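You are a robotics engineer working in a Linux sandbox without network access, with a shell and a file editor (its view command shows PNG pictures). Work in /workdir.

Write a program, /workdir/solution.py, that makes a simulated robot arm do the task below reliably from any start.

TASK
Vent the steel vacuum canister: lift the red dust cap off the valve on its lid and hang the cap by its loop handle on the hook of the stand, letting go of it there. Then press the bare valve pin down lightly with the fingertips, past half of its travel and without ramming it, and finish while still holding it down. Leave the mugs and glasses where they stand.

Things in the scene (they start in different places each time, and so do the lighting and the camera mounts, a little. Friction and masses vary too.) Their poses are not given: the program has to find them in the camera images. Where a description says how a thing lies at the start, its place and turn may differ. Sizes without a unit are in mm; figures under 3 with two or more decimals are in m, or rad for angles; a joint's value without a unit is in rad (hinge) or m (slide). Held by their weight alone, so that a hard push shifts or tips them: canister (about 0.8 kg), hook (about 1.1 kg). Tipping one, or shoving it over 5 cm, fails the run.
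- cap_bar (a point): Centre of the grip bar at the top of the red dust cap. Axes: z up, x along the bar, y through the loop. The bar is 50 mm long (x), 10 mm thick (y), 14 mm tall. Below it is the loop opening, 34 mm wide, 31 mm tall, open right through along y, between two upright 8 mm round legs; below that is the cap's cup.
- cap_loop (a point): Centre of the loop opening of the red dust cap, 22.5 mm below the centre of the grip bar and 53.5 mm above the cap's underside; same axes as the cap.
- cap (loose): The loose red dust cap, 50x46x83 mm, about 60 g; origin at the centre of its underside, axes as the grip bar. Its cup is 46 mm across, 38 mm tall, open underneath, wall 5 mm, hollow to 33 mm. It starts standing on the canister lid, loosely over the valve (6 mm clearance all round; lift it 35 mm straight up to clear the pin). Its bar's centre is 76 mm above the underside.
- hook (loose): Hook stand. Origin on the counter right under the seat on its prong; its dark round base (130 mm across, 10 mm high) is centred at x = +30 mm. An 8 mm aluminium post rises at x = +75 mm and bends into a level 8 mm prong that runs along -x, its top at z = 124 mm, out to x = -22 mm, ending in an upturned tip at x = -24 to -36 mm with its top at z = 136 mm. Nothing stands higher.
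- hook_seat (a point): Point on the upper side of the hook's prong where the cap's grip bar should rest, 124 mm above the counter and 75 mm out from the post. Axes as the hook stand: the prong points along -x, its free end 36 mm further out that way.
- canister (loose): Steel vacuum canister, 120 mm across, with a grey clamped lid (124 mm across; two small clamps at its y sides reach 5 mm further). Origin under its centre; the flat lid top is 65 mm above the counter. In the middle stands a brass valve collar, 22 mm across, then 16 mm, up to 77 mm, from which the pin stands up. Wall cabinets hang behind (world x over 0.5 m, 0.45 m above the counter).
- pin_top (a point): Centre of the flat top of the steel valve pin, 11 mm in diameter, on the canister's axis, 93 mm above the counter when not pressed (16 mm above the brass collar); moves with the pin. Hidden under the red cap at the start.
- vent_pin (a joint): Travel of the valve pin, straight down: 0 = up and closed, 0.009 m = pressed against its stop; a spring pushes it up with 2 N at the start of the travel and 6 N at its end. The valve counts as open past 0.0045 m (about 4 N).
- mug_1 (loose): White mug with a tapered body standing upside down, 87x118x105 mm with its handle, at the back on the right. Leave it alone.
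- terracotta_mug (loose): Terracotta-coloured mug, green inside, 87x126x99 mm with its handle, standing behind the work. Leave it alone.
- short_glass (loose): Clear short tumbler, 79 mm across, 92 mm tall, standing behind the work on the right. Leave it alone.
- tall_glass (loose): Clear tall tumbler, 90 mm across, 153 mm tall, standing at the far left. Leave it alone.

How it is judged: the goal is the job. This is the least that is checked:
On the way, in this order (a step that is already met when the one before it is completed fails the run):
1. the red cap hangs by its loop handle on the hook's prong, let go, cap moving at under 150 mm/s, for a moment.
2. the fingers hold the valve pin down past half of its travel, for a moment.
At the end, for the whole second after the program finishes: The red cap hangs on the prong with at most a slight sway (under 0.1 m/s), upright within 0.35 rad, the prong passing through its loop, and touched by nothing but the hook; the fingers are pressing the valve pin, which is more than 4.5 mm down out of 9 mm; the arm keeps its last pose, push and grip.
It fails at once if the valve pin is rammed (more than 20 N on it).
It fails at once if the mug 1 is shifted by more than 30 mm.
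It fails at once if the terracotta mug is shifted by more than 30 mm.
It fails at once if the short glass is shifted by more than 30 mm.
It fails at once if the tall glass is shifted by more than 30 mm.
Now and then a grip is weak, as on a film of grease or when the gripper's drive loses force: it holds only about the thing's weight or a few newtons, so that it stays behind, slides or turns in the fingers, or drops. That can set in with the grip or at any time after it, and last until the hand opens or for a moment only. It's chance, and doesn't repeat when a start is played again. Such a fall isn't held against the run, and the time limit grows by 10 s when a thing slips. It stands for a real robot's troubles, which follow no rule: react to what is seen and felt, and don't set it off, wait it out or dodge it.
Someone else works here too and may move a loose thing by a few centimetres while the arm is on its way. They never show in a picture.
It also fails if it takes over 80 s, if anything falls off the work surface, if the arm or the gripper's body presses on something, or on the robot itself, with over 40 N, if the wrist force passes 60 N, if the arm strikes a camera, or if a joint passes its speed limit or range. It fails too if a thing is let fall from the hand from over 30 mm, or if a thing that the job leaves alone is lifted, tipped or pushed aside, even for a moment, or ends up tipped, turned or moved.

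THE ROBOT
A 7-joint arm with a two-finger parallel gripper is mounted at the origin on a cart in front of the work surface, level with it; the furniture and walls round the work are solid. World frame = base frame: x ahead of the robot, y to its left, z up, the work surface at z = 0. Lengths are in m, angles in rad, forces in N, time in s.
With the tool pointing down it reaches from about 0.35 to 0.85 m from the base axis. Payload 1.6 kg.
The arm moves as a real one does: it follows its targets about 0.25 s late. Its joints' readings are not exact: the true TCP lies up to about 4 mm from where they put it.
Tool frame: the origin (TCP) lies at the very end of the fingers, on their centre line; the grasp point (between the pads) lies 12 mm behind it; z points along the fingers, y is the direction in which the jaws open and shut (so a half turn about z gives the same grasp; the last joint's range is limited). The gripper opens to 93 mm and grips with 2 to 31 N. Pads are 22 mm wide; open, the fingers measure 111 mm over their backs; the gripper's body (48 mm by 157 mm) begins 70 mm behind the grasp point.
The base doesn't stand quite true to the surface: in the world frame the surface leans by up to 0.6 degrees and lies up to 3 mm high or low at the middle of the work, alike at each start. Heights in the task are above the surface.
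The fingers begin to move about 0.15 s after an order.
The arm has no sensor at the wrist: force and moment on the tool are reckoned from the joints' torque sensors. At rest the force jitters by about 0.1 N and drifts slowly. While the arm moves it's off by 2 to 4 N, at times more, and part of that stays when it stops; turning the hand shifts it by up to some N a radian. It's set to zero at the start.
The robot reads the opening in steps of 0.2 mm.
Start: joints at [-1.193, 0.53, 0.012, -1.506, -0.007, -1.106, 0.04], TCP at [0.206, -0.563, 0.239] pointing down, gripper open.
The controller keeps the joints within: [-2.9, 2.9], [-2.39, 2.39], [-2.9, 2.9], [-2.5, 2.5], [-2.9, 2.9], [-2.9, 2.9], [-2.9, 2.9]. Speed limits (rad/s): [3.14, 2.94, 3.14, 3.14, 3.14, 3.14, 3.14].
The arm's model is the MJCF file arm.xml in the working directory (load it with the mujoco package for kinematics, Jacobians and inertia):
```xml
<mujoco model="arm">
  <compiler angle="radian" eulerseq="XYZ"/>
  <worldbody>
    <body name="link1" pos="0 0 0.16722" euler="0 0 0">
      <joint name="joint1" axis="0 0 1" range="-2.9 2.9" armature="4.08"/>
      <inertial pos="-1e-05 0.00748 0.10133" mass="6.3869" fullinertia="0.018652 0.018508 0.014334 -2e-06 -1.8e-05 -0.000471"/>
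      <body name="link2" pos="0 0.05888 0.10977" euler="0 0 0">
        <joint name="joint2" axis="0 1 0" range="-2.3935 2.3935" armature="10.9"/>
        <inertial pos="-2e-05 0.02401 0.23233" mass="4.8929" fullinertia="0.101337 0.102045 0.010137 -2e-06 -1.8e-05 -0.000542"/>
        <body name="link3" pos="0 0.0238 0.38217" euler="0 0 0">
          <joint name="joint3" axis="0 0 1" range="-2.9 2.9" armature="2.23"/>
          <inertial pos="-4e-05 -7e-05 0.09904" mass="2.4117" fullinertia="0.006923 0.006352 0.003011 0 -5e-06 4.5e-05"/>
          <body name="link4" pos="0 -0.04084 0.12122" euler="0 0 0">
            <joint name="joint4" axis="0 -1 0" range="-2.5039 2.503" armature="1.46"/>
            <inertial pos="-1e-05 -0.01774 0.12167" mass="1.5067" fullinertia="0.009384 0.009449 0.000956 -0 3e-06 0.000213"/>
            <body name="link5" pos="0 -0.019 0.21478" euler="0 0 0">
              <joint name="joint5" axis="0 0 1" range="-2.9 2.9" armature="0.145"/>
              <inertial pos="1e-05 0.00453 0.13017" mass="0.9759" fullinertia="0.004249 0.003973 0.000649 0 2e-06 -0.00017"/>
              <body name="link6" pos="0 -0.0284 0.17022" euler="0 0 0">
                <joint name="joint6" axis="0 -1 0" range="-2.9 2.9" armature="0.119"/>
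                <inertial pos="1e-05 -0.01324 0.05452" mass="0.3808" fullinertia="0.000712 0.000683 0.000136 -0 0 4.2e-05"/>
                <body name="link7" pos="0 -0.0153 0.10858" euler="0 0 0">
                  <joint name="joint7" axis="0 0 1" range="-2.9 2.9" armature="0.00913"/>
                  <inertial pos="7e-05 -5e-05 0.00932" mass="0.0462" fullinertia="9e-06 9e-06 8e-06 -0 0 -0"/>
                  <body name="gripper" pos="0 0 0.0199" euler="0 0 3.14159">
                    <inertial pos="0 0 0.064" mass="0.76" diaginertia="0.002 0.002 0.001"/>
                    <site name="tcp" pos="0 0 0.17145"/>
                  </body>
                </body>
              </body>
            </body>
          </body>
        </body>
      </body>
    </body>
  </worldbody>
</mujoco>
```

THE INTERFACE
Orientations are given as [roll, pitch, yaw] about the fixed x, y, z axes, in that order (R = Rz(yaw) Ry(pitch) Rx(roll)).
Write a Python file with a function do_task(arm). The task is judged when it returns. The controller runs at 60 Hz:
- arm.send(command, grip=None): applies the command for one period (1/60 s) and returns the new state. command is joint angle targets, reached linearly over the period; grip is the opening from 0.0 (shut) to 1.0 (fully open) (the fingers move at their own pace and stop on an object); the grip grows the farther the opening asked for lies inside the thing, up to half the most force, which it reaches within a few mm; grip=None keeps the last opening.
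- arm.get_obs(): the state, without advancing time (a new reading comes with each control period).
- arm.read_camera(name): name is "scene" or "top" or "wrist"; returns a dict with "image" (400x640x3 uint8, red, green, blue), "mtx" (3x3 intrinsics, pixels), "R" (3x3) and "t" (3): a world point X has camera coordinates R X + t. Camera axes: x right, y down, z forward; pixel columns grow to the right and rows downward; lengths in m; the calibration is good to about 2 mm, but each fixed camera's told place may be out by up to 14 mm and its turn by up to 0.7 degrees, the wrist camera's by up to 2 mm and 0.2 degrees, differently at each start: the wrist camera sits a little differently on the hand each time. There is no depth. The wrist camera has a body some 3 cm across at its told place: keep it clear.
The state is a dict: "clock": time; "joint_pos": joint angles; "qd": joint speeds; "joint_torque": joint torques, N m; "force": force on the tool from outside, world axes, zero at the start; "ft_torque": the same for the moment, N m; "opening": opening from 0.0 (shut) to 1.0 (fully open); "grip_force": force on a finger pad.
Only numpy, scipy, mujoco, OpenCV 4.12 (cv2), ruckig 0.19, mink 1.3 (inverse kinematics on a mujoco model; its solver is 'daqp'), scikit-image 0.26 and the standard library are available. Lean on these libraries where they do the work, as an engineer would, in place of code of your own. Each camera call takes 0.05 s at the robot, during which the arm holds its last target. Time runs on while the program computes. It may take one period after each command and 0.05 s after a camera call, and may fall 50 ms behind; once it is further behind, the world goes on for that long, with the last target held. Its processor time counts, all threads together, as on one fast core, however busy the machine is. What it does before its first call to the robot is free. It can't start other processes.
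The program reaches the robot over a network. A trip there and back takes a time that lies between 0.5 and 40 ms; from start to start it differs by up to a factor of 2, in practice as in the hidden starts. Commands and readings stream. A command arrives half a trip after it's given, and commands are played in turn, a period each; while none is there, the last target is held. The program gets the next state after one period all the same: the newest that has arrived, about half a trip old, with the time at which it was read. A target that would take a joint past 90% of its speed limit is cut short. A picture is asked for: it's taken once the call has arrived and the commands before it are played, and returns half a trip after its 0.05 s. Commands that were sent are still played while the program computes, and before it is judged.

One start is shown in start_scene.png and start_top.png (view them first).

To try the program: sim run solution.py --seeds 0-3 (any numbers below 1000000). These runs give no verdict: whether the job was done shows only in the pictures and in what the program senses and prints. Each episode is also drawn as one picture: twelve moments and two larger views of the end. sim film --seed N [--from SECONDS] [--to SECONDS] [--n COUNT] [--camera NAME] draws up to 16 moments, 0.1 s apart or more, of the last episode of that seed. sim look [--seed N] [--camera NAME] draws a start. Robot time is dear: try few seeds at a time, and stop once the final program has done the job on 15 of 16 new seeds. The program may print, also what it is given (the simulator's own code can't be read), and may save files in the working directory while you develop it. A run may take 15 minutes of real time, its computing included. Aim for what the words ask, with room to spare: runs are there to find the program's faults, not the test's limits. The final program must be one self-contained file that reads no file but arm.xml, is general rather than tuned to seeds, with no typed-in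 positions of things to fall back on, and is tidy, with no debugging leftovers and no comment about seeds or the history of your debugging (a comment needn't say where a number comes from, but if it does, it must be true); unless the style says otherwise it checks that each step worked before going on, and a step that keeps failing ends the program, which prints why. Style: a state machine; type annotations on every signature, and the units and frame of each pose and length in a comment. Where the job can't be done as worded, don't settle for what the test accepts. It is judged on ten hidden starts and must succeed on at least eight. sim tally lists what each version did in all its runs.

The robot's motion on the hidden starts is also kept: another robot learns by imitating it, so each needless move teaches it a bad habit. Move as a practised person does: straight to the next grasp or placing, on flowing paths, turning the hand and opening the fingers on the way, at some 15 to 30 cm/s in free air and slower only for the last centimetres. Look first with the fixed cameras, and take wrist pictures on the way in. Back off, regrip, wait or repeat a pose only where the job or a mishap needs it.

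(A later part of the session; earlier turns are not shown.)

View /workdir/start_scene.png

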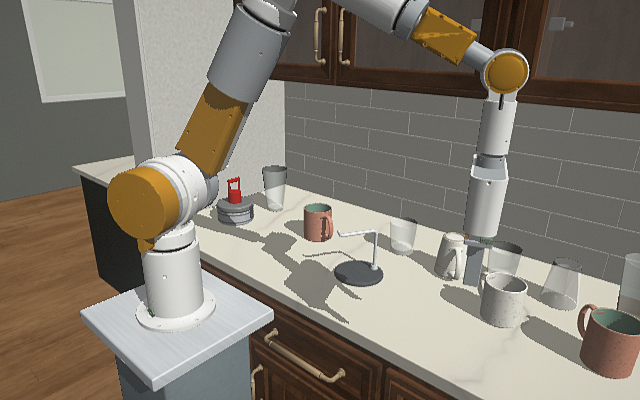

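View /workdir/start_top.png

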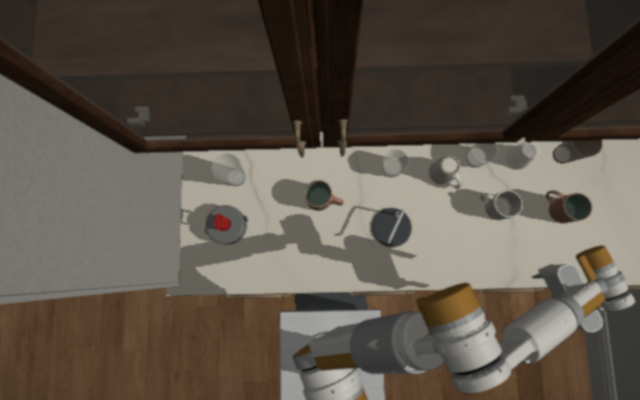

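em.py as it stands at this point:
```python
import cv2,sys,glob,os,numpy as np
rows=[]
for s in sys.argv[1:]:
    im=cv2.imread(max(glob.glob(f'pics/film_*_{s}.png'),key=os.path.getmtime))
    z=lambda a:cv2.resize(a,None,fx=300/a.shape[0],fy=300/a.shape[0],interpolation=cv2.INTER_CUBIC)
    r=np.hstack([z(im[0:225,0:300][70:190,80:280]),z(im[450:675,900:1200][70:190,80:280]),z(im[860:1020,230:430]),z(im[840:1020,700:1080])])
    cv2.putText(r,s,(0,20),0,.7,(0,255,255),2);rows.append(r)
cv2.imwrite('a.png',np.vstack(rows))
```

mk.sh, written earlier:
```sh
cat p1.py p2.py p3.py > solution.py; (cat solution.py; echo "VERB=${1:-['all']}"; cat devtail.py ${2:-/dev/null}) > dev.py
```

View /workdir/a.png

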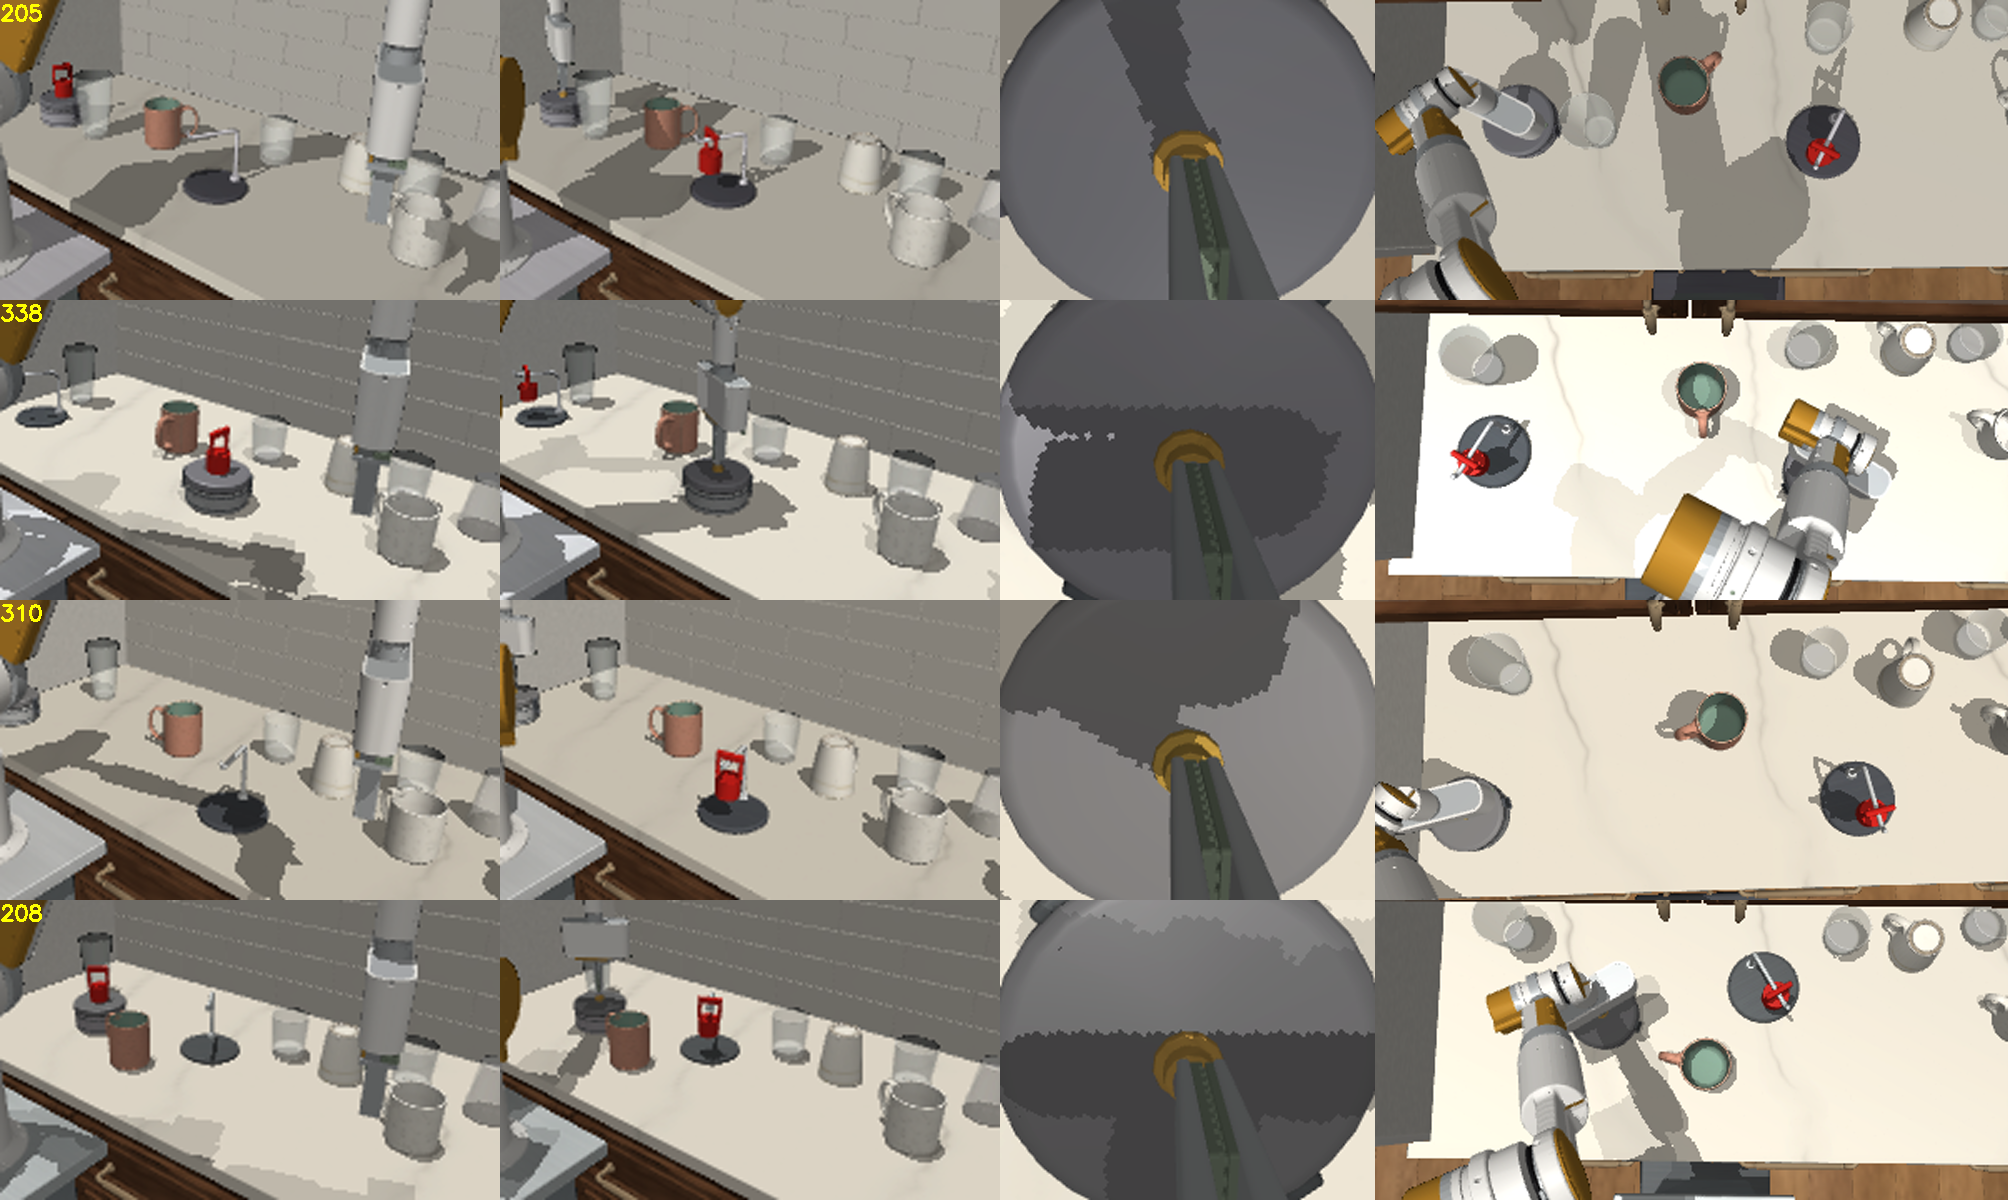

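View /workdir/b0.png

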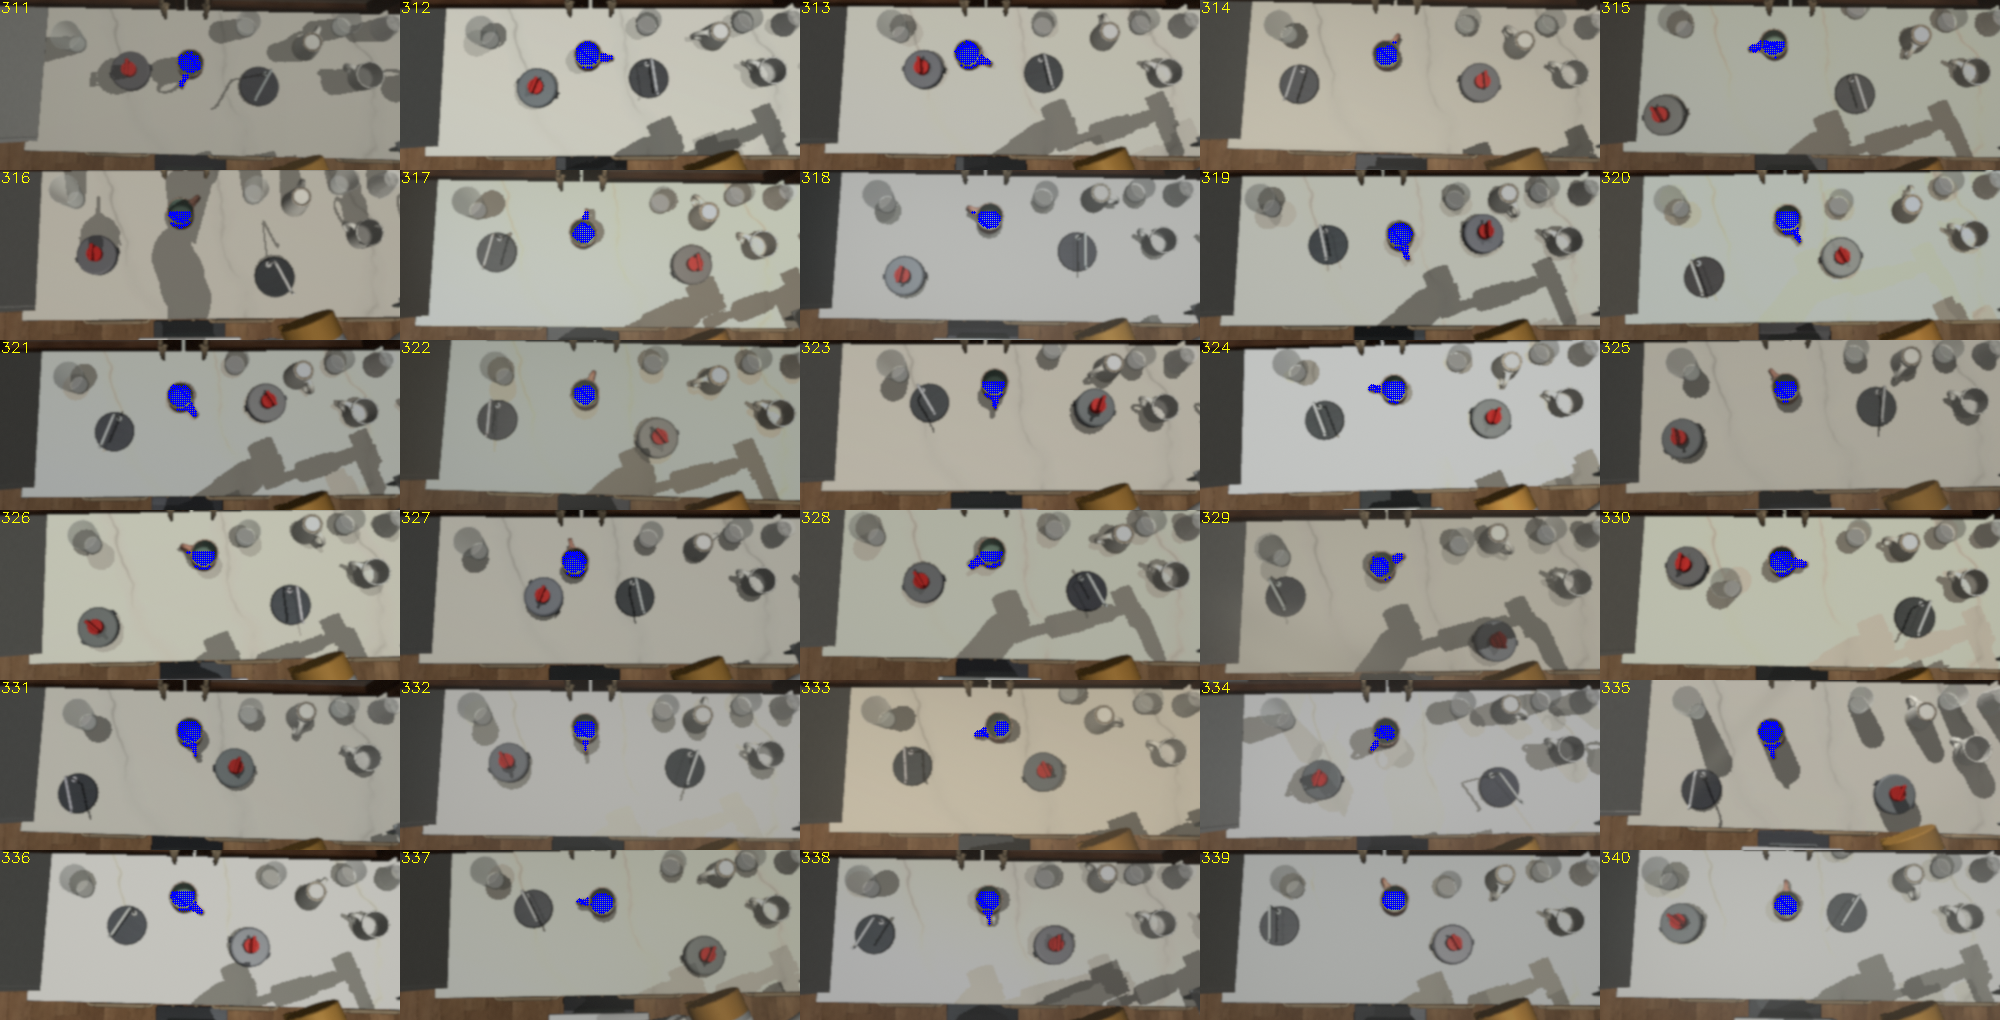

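```bash
cd /workdir && cat inj.py plan.py
```

```text
# fault injection: id -> (state tag, delay s, duration s, forced opening m)
exec(open('/workdir/plan.py').read())
_send=Rec.send
def send(s,q,grip=None):
    if not hasattr(s,'t0'): s.t0=None;s.ids=None
    if s.ids is None: s.ids=PLAN.get(s.name,())
    if s.ids:
        tag,d,dur,op=s.ids;now=s.get_obs()['clock']
        if s.t0 is None and s.tag==tag: s.t0=now
        if s.t0 is not None and d<now-s.t0 and grip>.5: s.ids=()
        if s.t0 is not None and d<now-s.t0<d+dur and grip<.5:
            if op==0:
                o=dict(_send(s,q,grip));o['grip_force']=4.8;s.weak=True;return o
            grip=op/.093
    s.weak=False
    return _send(s,q,grip)
Rec.send=send

_op=Job.over_pin
def op(self,h):
    T=_op(self,h)
    return T@pose((0,OFF.get(self.hand.arm.name,0),0))
Job.over_pin=op

def gobs(s):
    o=dict(s.a.get_obs())
    if getattr(s,'weak',0): o['grip_force']=4.8
    return o
Rec.get_obs=gobs
PLAN={'57ad95':('carry',1.0,30,0),'540cc1':('carry',.6,.09,.0515),'a2c3ae':('thread',1.5,.25,.056),'d446b5':('thread',.9,30,0)}
OFF={}
```

```bash
cd /workdir && cat > plan.py <<'E'
PLAN={'8c68c3':('grip',.75,30,0),'18b838':('carry',.9,30,0),'35068e':('carry',1.6,.25,.056),'a61c55':('carry',1.7,.25,.056)}
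OFF={}
E
sh mk.sh "['find_cap','set_down','stand_up']" inj.py; sim run dev.py --seeds 330,208,310,205; python em.py 330 208 310 205
```

View /workdir/a.png

```text
seed 330: ran (21.27 s, 0.22 s of it while the program computed)
  peaks (forces smoothed over 0.04 s; joint_speed as a share of its limit): {'wrist_N': 5.9, 'joint_speed': 0.25}
  printed:
    id 8c68c3
    5.8 s: the cap does not follow the hand; going to CHECK_GRIP
    6.4 s: the grip is weak; going to SET_DOWN
    7.24 set_down end tool [509.7 330.1 115.6] cap [511.5 329.5  63.2] 3.034/0.000 held [-0.4  0.6 49.7] 1.609/3.140 hook [ 349.6 -378.8    0. ] -0.420/0.000 lid [510.5 329.3  61.6] pad 0.0
    Cap hung; holding the pin 6.7 mm down with 5.1 N
seed 208: ran (20.8 s, 0.14 s of it while the program computed)
  peaks (forces smoothed over 0.04 s; joint_speed as a share of its limit): {'wrist_N': 5.38, 'joint_speed': 0.23}
  printed:
    id 18b838
    6.2 s: the cap slips; going to CHECK_GRIP
    6.8 s: the grip is weak; going to SET_DOWN
    10.49 set_down end tool [ 349.6 -128.8   55.1] cap [ 350.1 -129.4    3.7] 2.173/0.000 held [-0.7  1.5 50.7] -1.565/3.134 hook [ 490.3 -117.4    0. ] 0.540/0.000 lid [465.3 183.7  65.9] pad 0.0
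    Cap hung; holding the pin 6.6 mm down with 5.0 N
seed 310: ran (46.63 s, 0.96 s of it while the program computed)
  peaks (forces smoothed over 0.04 s; joint_speed as a share of its limit): {'wrist_N': 7.27, 'joint_speed': 0.68}
  printed:
    id 35068e
    7.6 s: the cap slips; going to CHECK_GRIP
    7.9 s: the cap is out of the hand; going to FIND_CAP
    9.95 find_cap end tool [ 301.1 -199.1  190.1] cap [ 331.1 -161.8   25.3] -0.405/1.528 held [ 0.4  0.5 50.4] -1.561/3.138 hook [ 330.2 -276.9    3.3] 0.210/0.000 lid [344.9 392.3  63.8] pad 0.0
    21.28 stand_up end tool [321.2 169.9 183.4] cap [ 329.9 -162.    23.7] -0.403/1.552 held [ 0.4  0.5 50.4] -1.561/3.138 hook [ 330.2 -276.9    3.3] 0.210/0.000 lid [344.9 392.3  63.8] pad 0.0
    21.58 find_cap end tool [319.5 169.9 188.5] cap [309.4 186.4  22. ] 0.527/1.556 held [ 0.4  0.5 50.4] -1.561/3.138 hook [ 330.2 -276.9    3.3] 0.210/0.000 lid [344.9 392.3  63.8] pad 0.0
    32.08 stand_up end tool [378.3 139.4 190. ] cap [310.8 187.5  22.2] 0.522/1.537 held [ 0.4  0.5 50.4] -1.561/3.138 hook [ 330.2 -276.9    3.3] 0.210/0.000 lid [344.9 392.3  63.8] pad 0.0
    32.49 find_cap end tool [379.9 140.3 190. ] cap [379.7 148.7   0.4] 2.843/0.000 held [ 0.4  0.5 50.4] -1.561/3.138 hook [ 330.2 -276.9    3.3] 0.210/0.000 lid [344.9 392.3  63.8] pad 0.0
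    Cap hung; holding the pin 6.6 mm down with 5.0 N
seed 205: ran (56.76 s, 1.43 s of it while the program computed)
  peaks (forces smoothed over 0.04 s; joint_speed as a share of its limit): {'wrist_N': 7.3, 'joint_speed': 0.64}; upsets: ['hook was moved 21 mm at 10.8 s']
  printed:
    id a61c55
    5.4 s: the cap does not follow the hand; going to CHECK_GRIP
    6.0 s: the grip is weak; going to SET_DOWN
    6.33 set_down end tool [462.3 336.9 121.9] cap [462.  336.5  64.8] 2.848/0.000 held [-0.6 -0.4 56.9] -1.570/3.136 hook [ 404.1 -155.7    0. ] -0.460/0.000 lid [462.3 336.9  64.1] pad 0.0
    9.7 s: the cap slips; going to CHECK_GRIP
    9.9 s: the cap is out of the hand; going to FIND_CAP
    12.79 find_cap end tool [ 341.7 -276.1  190.2] cap [ 322.9 -313.6   39.7] 2.711/1.938 held [-0.7 -0.3 50. ] -1.566/3.137 hook [ 404.6 -175.2    4.8] -0.490/0.000 lid [462.3 336.9  64.1] pad 0.0
    17.9 s: the cap is out of the hand; going to FIND_CAP
    17.90 stand_up end tool [ 325.2 -301.4   41.5] cap [ 321.1 -316.    38.2] 2.704/1.939 held [-0.7 -0.3 50. ] -1.566/3.137 hook [ 404.6 -175.2    4.8] -0.490/0.000 lid [462.3 336.9  64.1] pad 5.0
    20.15 find_cap end tool [ 341.8 -267.1  189.2] cap [ 326.8 -300.5   37.4] 2.734/1.935 held [-0.7 -0.3 50. ] -1.566/3.137 hook [ 403.3 -175.5    3.1] -0.512/0.000 lid [462.3 336.9  64.1] pad 0.0
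    32.88 stand_up end tool [316.3 -99.  189.6] cap [ 328.3 -299.9   39.7] 2.744/1.936 held [-0.7 -0.3 50. ] -1.566/3.137 hook [ 403.3 -175.5    3.1] -0.512/0.000 lid [462.3 336.9  64.1] pad 0.0
    33.33 find_cap end tool [ 319.6 -100.3  190.5] cap [ 298.6 -116.1   25.5] 2.605/1.568 held [-0.7 -0.3 50. ] -1.566/3.137 hook [ 401.5 -175.1    0.7] -0.486/0.000 lid [462.3 336.9  64.1] pad 0.0
    43.86 stand_up end tool [ 287.1 -216.9  188.9] cap [ 298.4 -117.4   24.9] 2.597/1.552 held [-0.7 -0.3 50. ] -1.566/3.137 hook [ 401.5 -175.1    0.7] -0.486/0.000 lid [462.3 336.9  64.1] pad 0.0
    44.27 find_cap end tool [ 289.2 -219.9  190.1] cap [ 284.7 -219.8    1.9] 1.744/0.000 held [-0.7 -0.3 50. ] -1.566/3.137 hook [ 403.3 -174.2    4.1] -0.500/0.000 lid [462.3 336.9  64.1] pad 0.0
    Cap hung; holding the pin 6.6 mm down with 5.1 N
seed 205 drawn, picture: /workdir/pics/film_94_205.png
seed 208 drawn, picture: /workdir/pics/film_94_208.png
seed 310 drawn, picture: /workdir/pics/film_94_310.png
seed 330 drawn, picture: /workdir/pics/film_94_330.png
4 run
```

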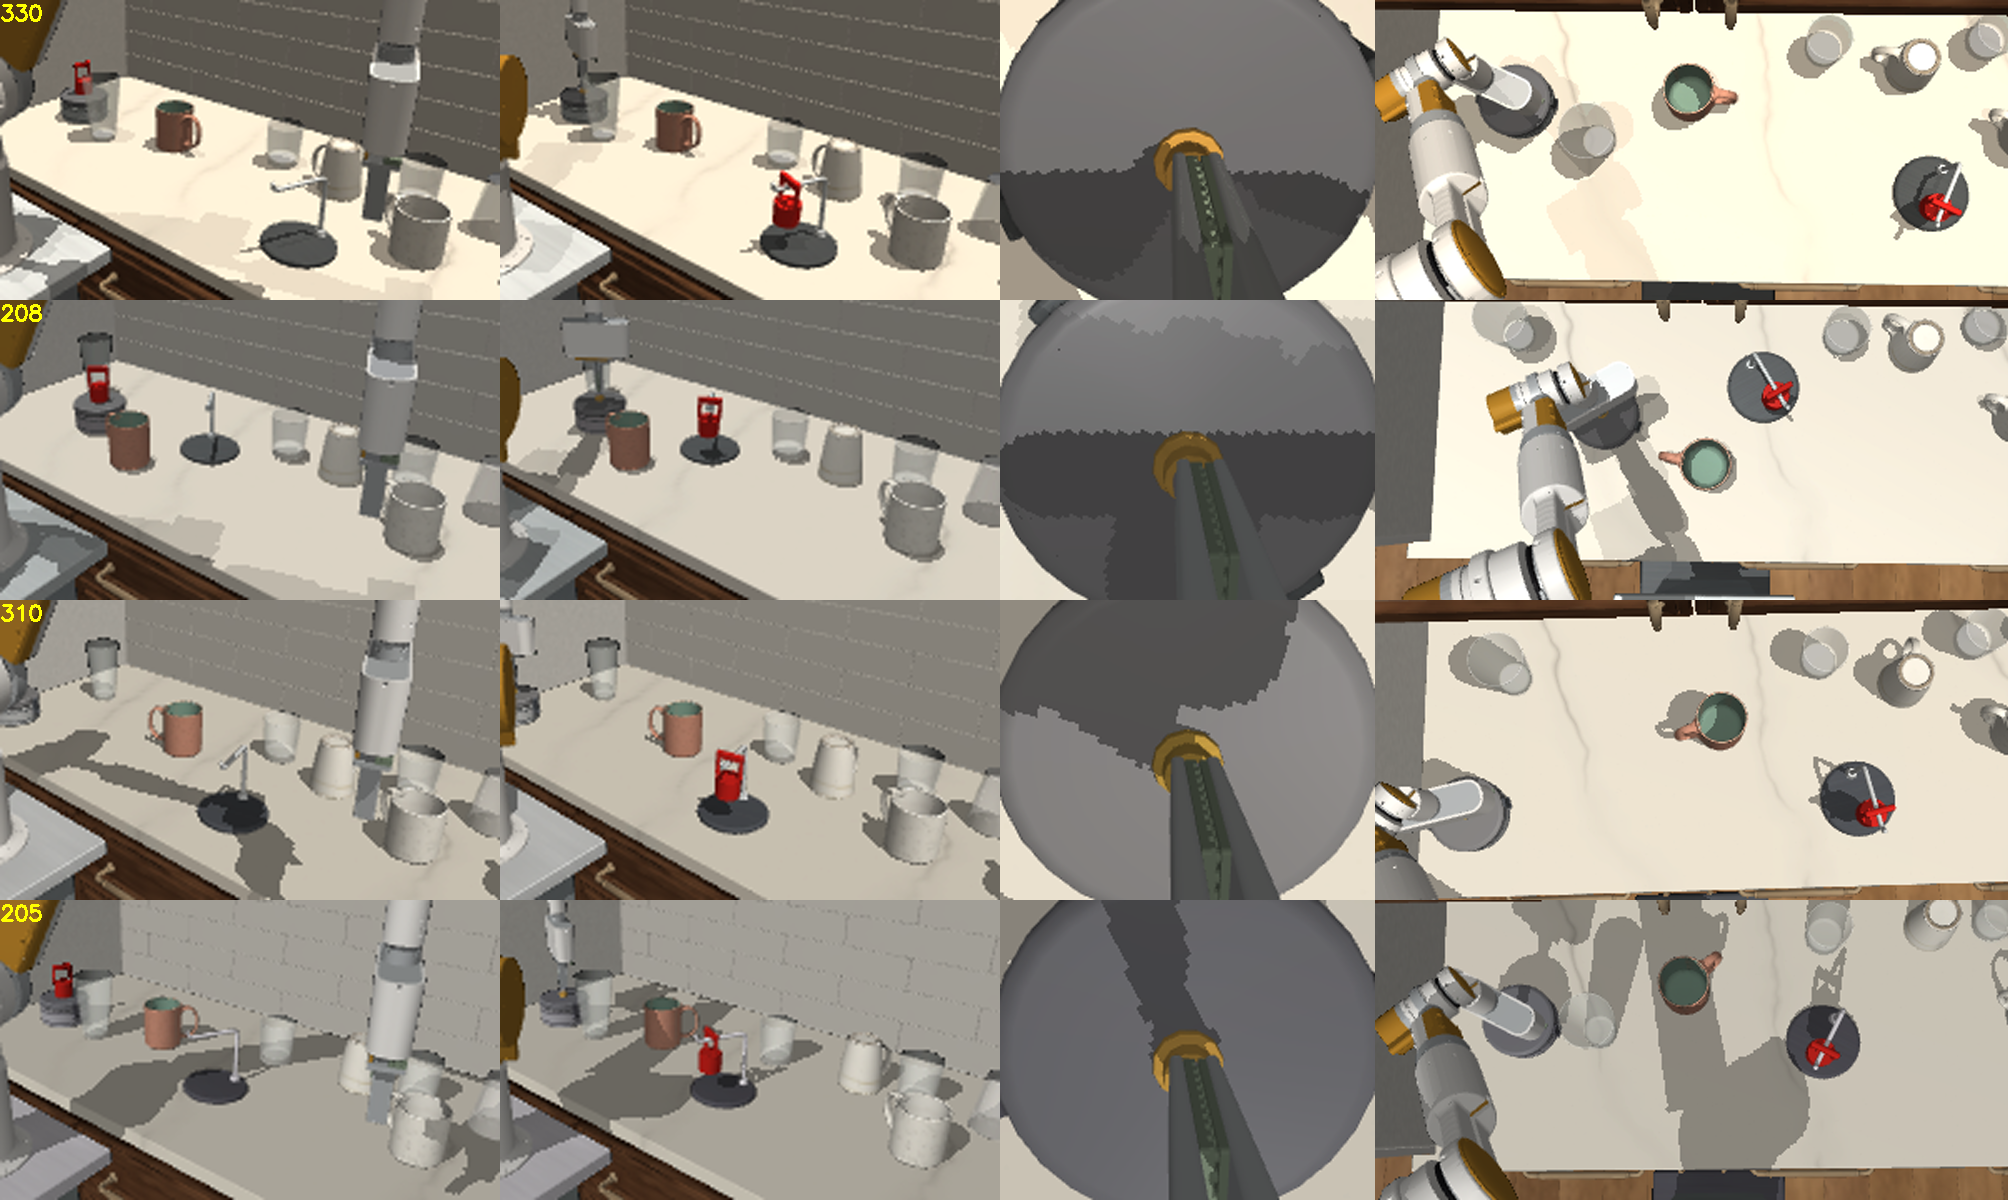

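```bash
cd /workdir && sh mk.sh && awk 'length>100' solution.py; grep -niE "seed|debug|todo|pickle|open\(" solution.py; md5sum solution.py; sim run solution.py --seeds 400-403; sim run solution.py --seeds 404-407; python em.py 400 401 402 403; cp a.png a1.png; python em.py 404 405 406 407
```

View /workdir/a1.png

View /workdir/a.png

```text
d5d28030f7da1c63fc30566ce558ff40  solution.py
seed 400: ran (14.56 s, 0.09 s of it while the program computed)
  peaks (forces smoothed over 0.04 s; joint_speed as a share of its limit): {'wrist_N': 5.55, 'joint_speed': 0.35}
  printed:
    Cap hung; holding the pin 6.6 mm down with 5.1 N
seed 401: ran (16.7 s, 0.09 s of it while the program computed)
  peaks (forces smoothed over 0.04 s; joint_speed as a share of its limit): {'wrist_N': 4.95, 'joint_speed': 0.26}; upsets: ['hook was moved 19 mm at 8.4 s']
  printed:
    8.5 s: the hook has moved; going to THREAD
    Cap hung; holding the pin 6.6 mm down with 5.0 N
seed 402: ran (14.7 s, 0.14 s of it while the program computed)
  peaks (forces smoothed over 0.04 s; joint_speed as a share of its limit): {'wrist_N': 7.1, 'joint_speed': 0.36}; upsets: ['hook was moved 20 mm at 5.5 s']
  printed:
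    Cap hung; holding the pin 6.6 mm down with 5.1 N
seed 403: ran (18.55 s, 0.15 s of it while the program computed)
  peaks (forces smoothed over 0.04 s; joint_speed as a share of its limit): {'wrist_N': 7.16, 'joint_speed': 0.25}; upsets: ['hook was moved 28 mm at 9.6 s']
  printed:
    3.8 s: the cap does not follow the hand; going to CHECK_GRIP
    4.4 s: the grip is weak; going to SET_DOWN
    10.2 s: the hook has moved; going to THREAD
    Cap hung; holding the pin 6.6 mm down with 5.0 N
seed 400 drawn, picture: /workdir/pics/film_98_400.png
seed 401 drawn, picture: /workdir/pics/film_98_401.png
seed 402 drawn, picture: /workdir/pics/film_98_402.png
seed 403 drawn, picture: /workdir/pics/film_98_403.png
4 run
seed 404: ran (27.23 s, 0.16 s of it while the program computed)
  peaks (forces smoothed over 0.04 s; joint_speed as a share of its limit): {'wrist_N': 5.96, 'joint_speed': 0.5}; upsets: ['hook was moved 27 mm at 8.1 s']
  printed:
    8.4 s: the hook has moved; going to THREAD
    14.1 s: the valve is not in sight; going to SEEK_VALVE
    16.2 s: the valve is not in sight; going to SEEK_VALVE
    18.9 s: the valve is not in sight; going to SEEK_VALVE
    19.7 s: the canister has moved; going to SEEK_VALVE
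    21.1 s: the canister has moved; going to SEEK_VALVE
    24.9 s: the valve is not in sight; going to SEEK_VALVE
    25.9 s: the valve is not in sight; going to SEEK_VALVE
    Giving up: SEEK_VALVE keeps failing; last trouble: the valve is not in sight
seed 405: ran (28.65 s, 1.3 s of it while the program computed)
  peaks (forces smoothed over 0.04 s; joint_speed as a share of its limit): {'wrist_N': 32.06, 'joint_speed': 0.51}
  printed:
    5.8 s: the cap slips; going to CHECK_GRIP
    6.4 s: the grip is weak; going to SET_DOWN
    12.0 s: the cap's pose is unclear; going to FIND_CAP
    14.1 s: the cap's pose is unclear; going to FIND_CAP
    16.1 s: the cap is not where it was; going to FIND_CAP
    18.6 s: the cap's pose is unclear; going to FIND_CAP
    22.4 s: the cap's pose is unclear; going to FIND_CAP
    24.7 s: the cap is not where it was; going to FIND_CAP
    27.3 s: the cap's pose is unclear; going to FIND_CAP
    Giving up: FIND_CAP keeps failing; last trouble: the cap's pose is unclear
seed 406: ran (17.3 s, 0.14 s of it while the program computed)
  peaks (forces smoothed over 0.04 s; joint_speed as a share of its limit): {'wrist_N': 4.85, 'joint_speed': 0.28}
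  printed:
    Cap hung; holding the pin 6.6 mm down with 5.1 N
seed 407: ran (17.18 s, 0.1 s of it while the program computed)
  peaks (forces smoothed over 0.04 s; joint_speed as a share of its limit): {'wrist_N': 6.45, 'joint_speed': 0.44}
  printed:
    Cap hung; holding the pin 6.6 mm down with 5.1 N
seed 404 drawn, picture: /workdir/pics/film_102_404.png
seed 405 drawn, picture: /workdir/pics/film_102_405.png
seed 406 drawn, picture: /workdir/pics/film_102_406.png
seed 407 drawn, picture: /workdir/pics/film_102_407.png
4 run
```

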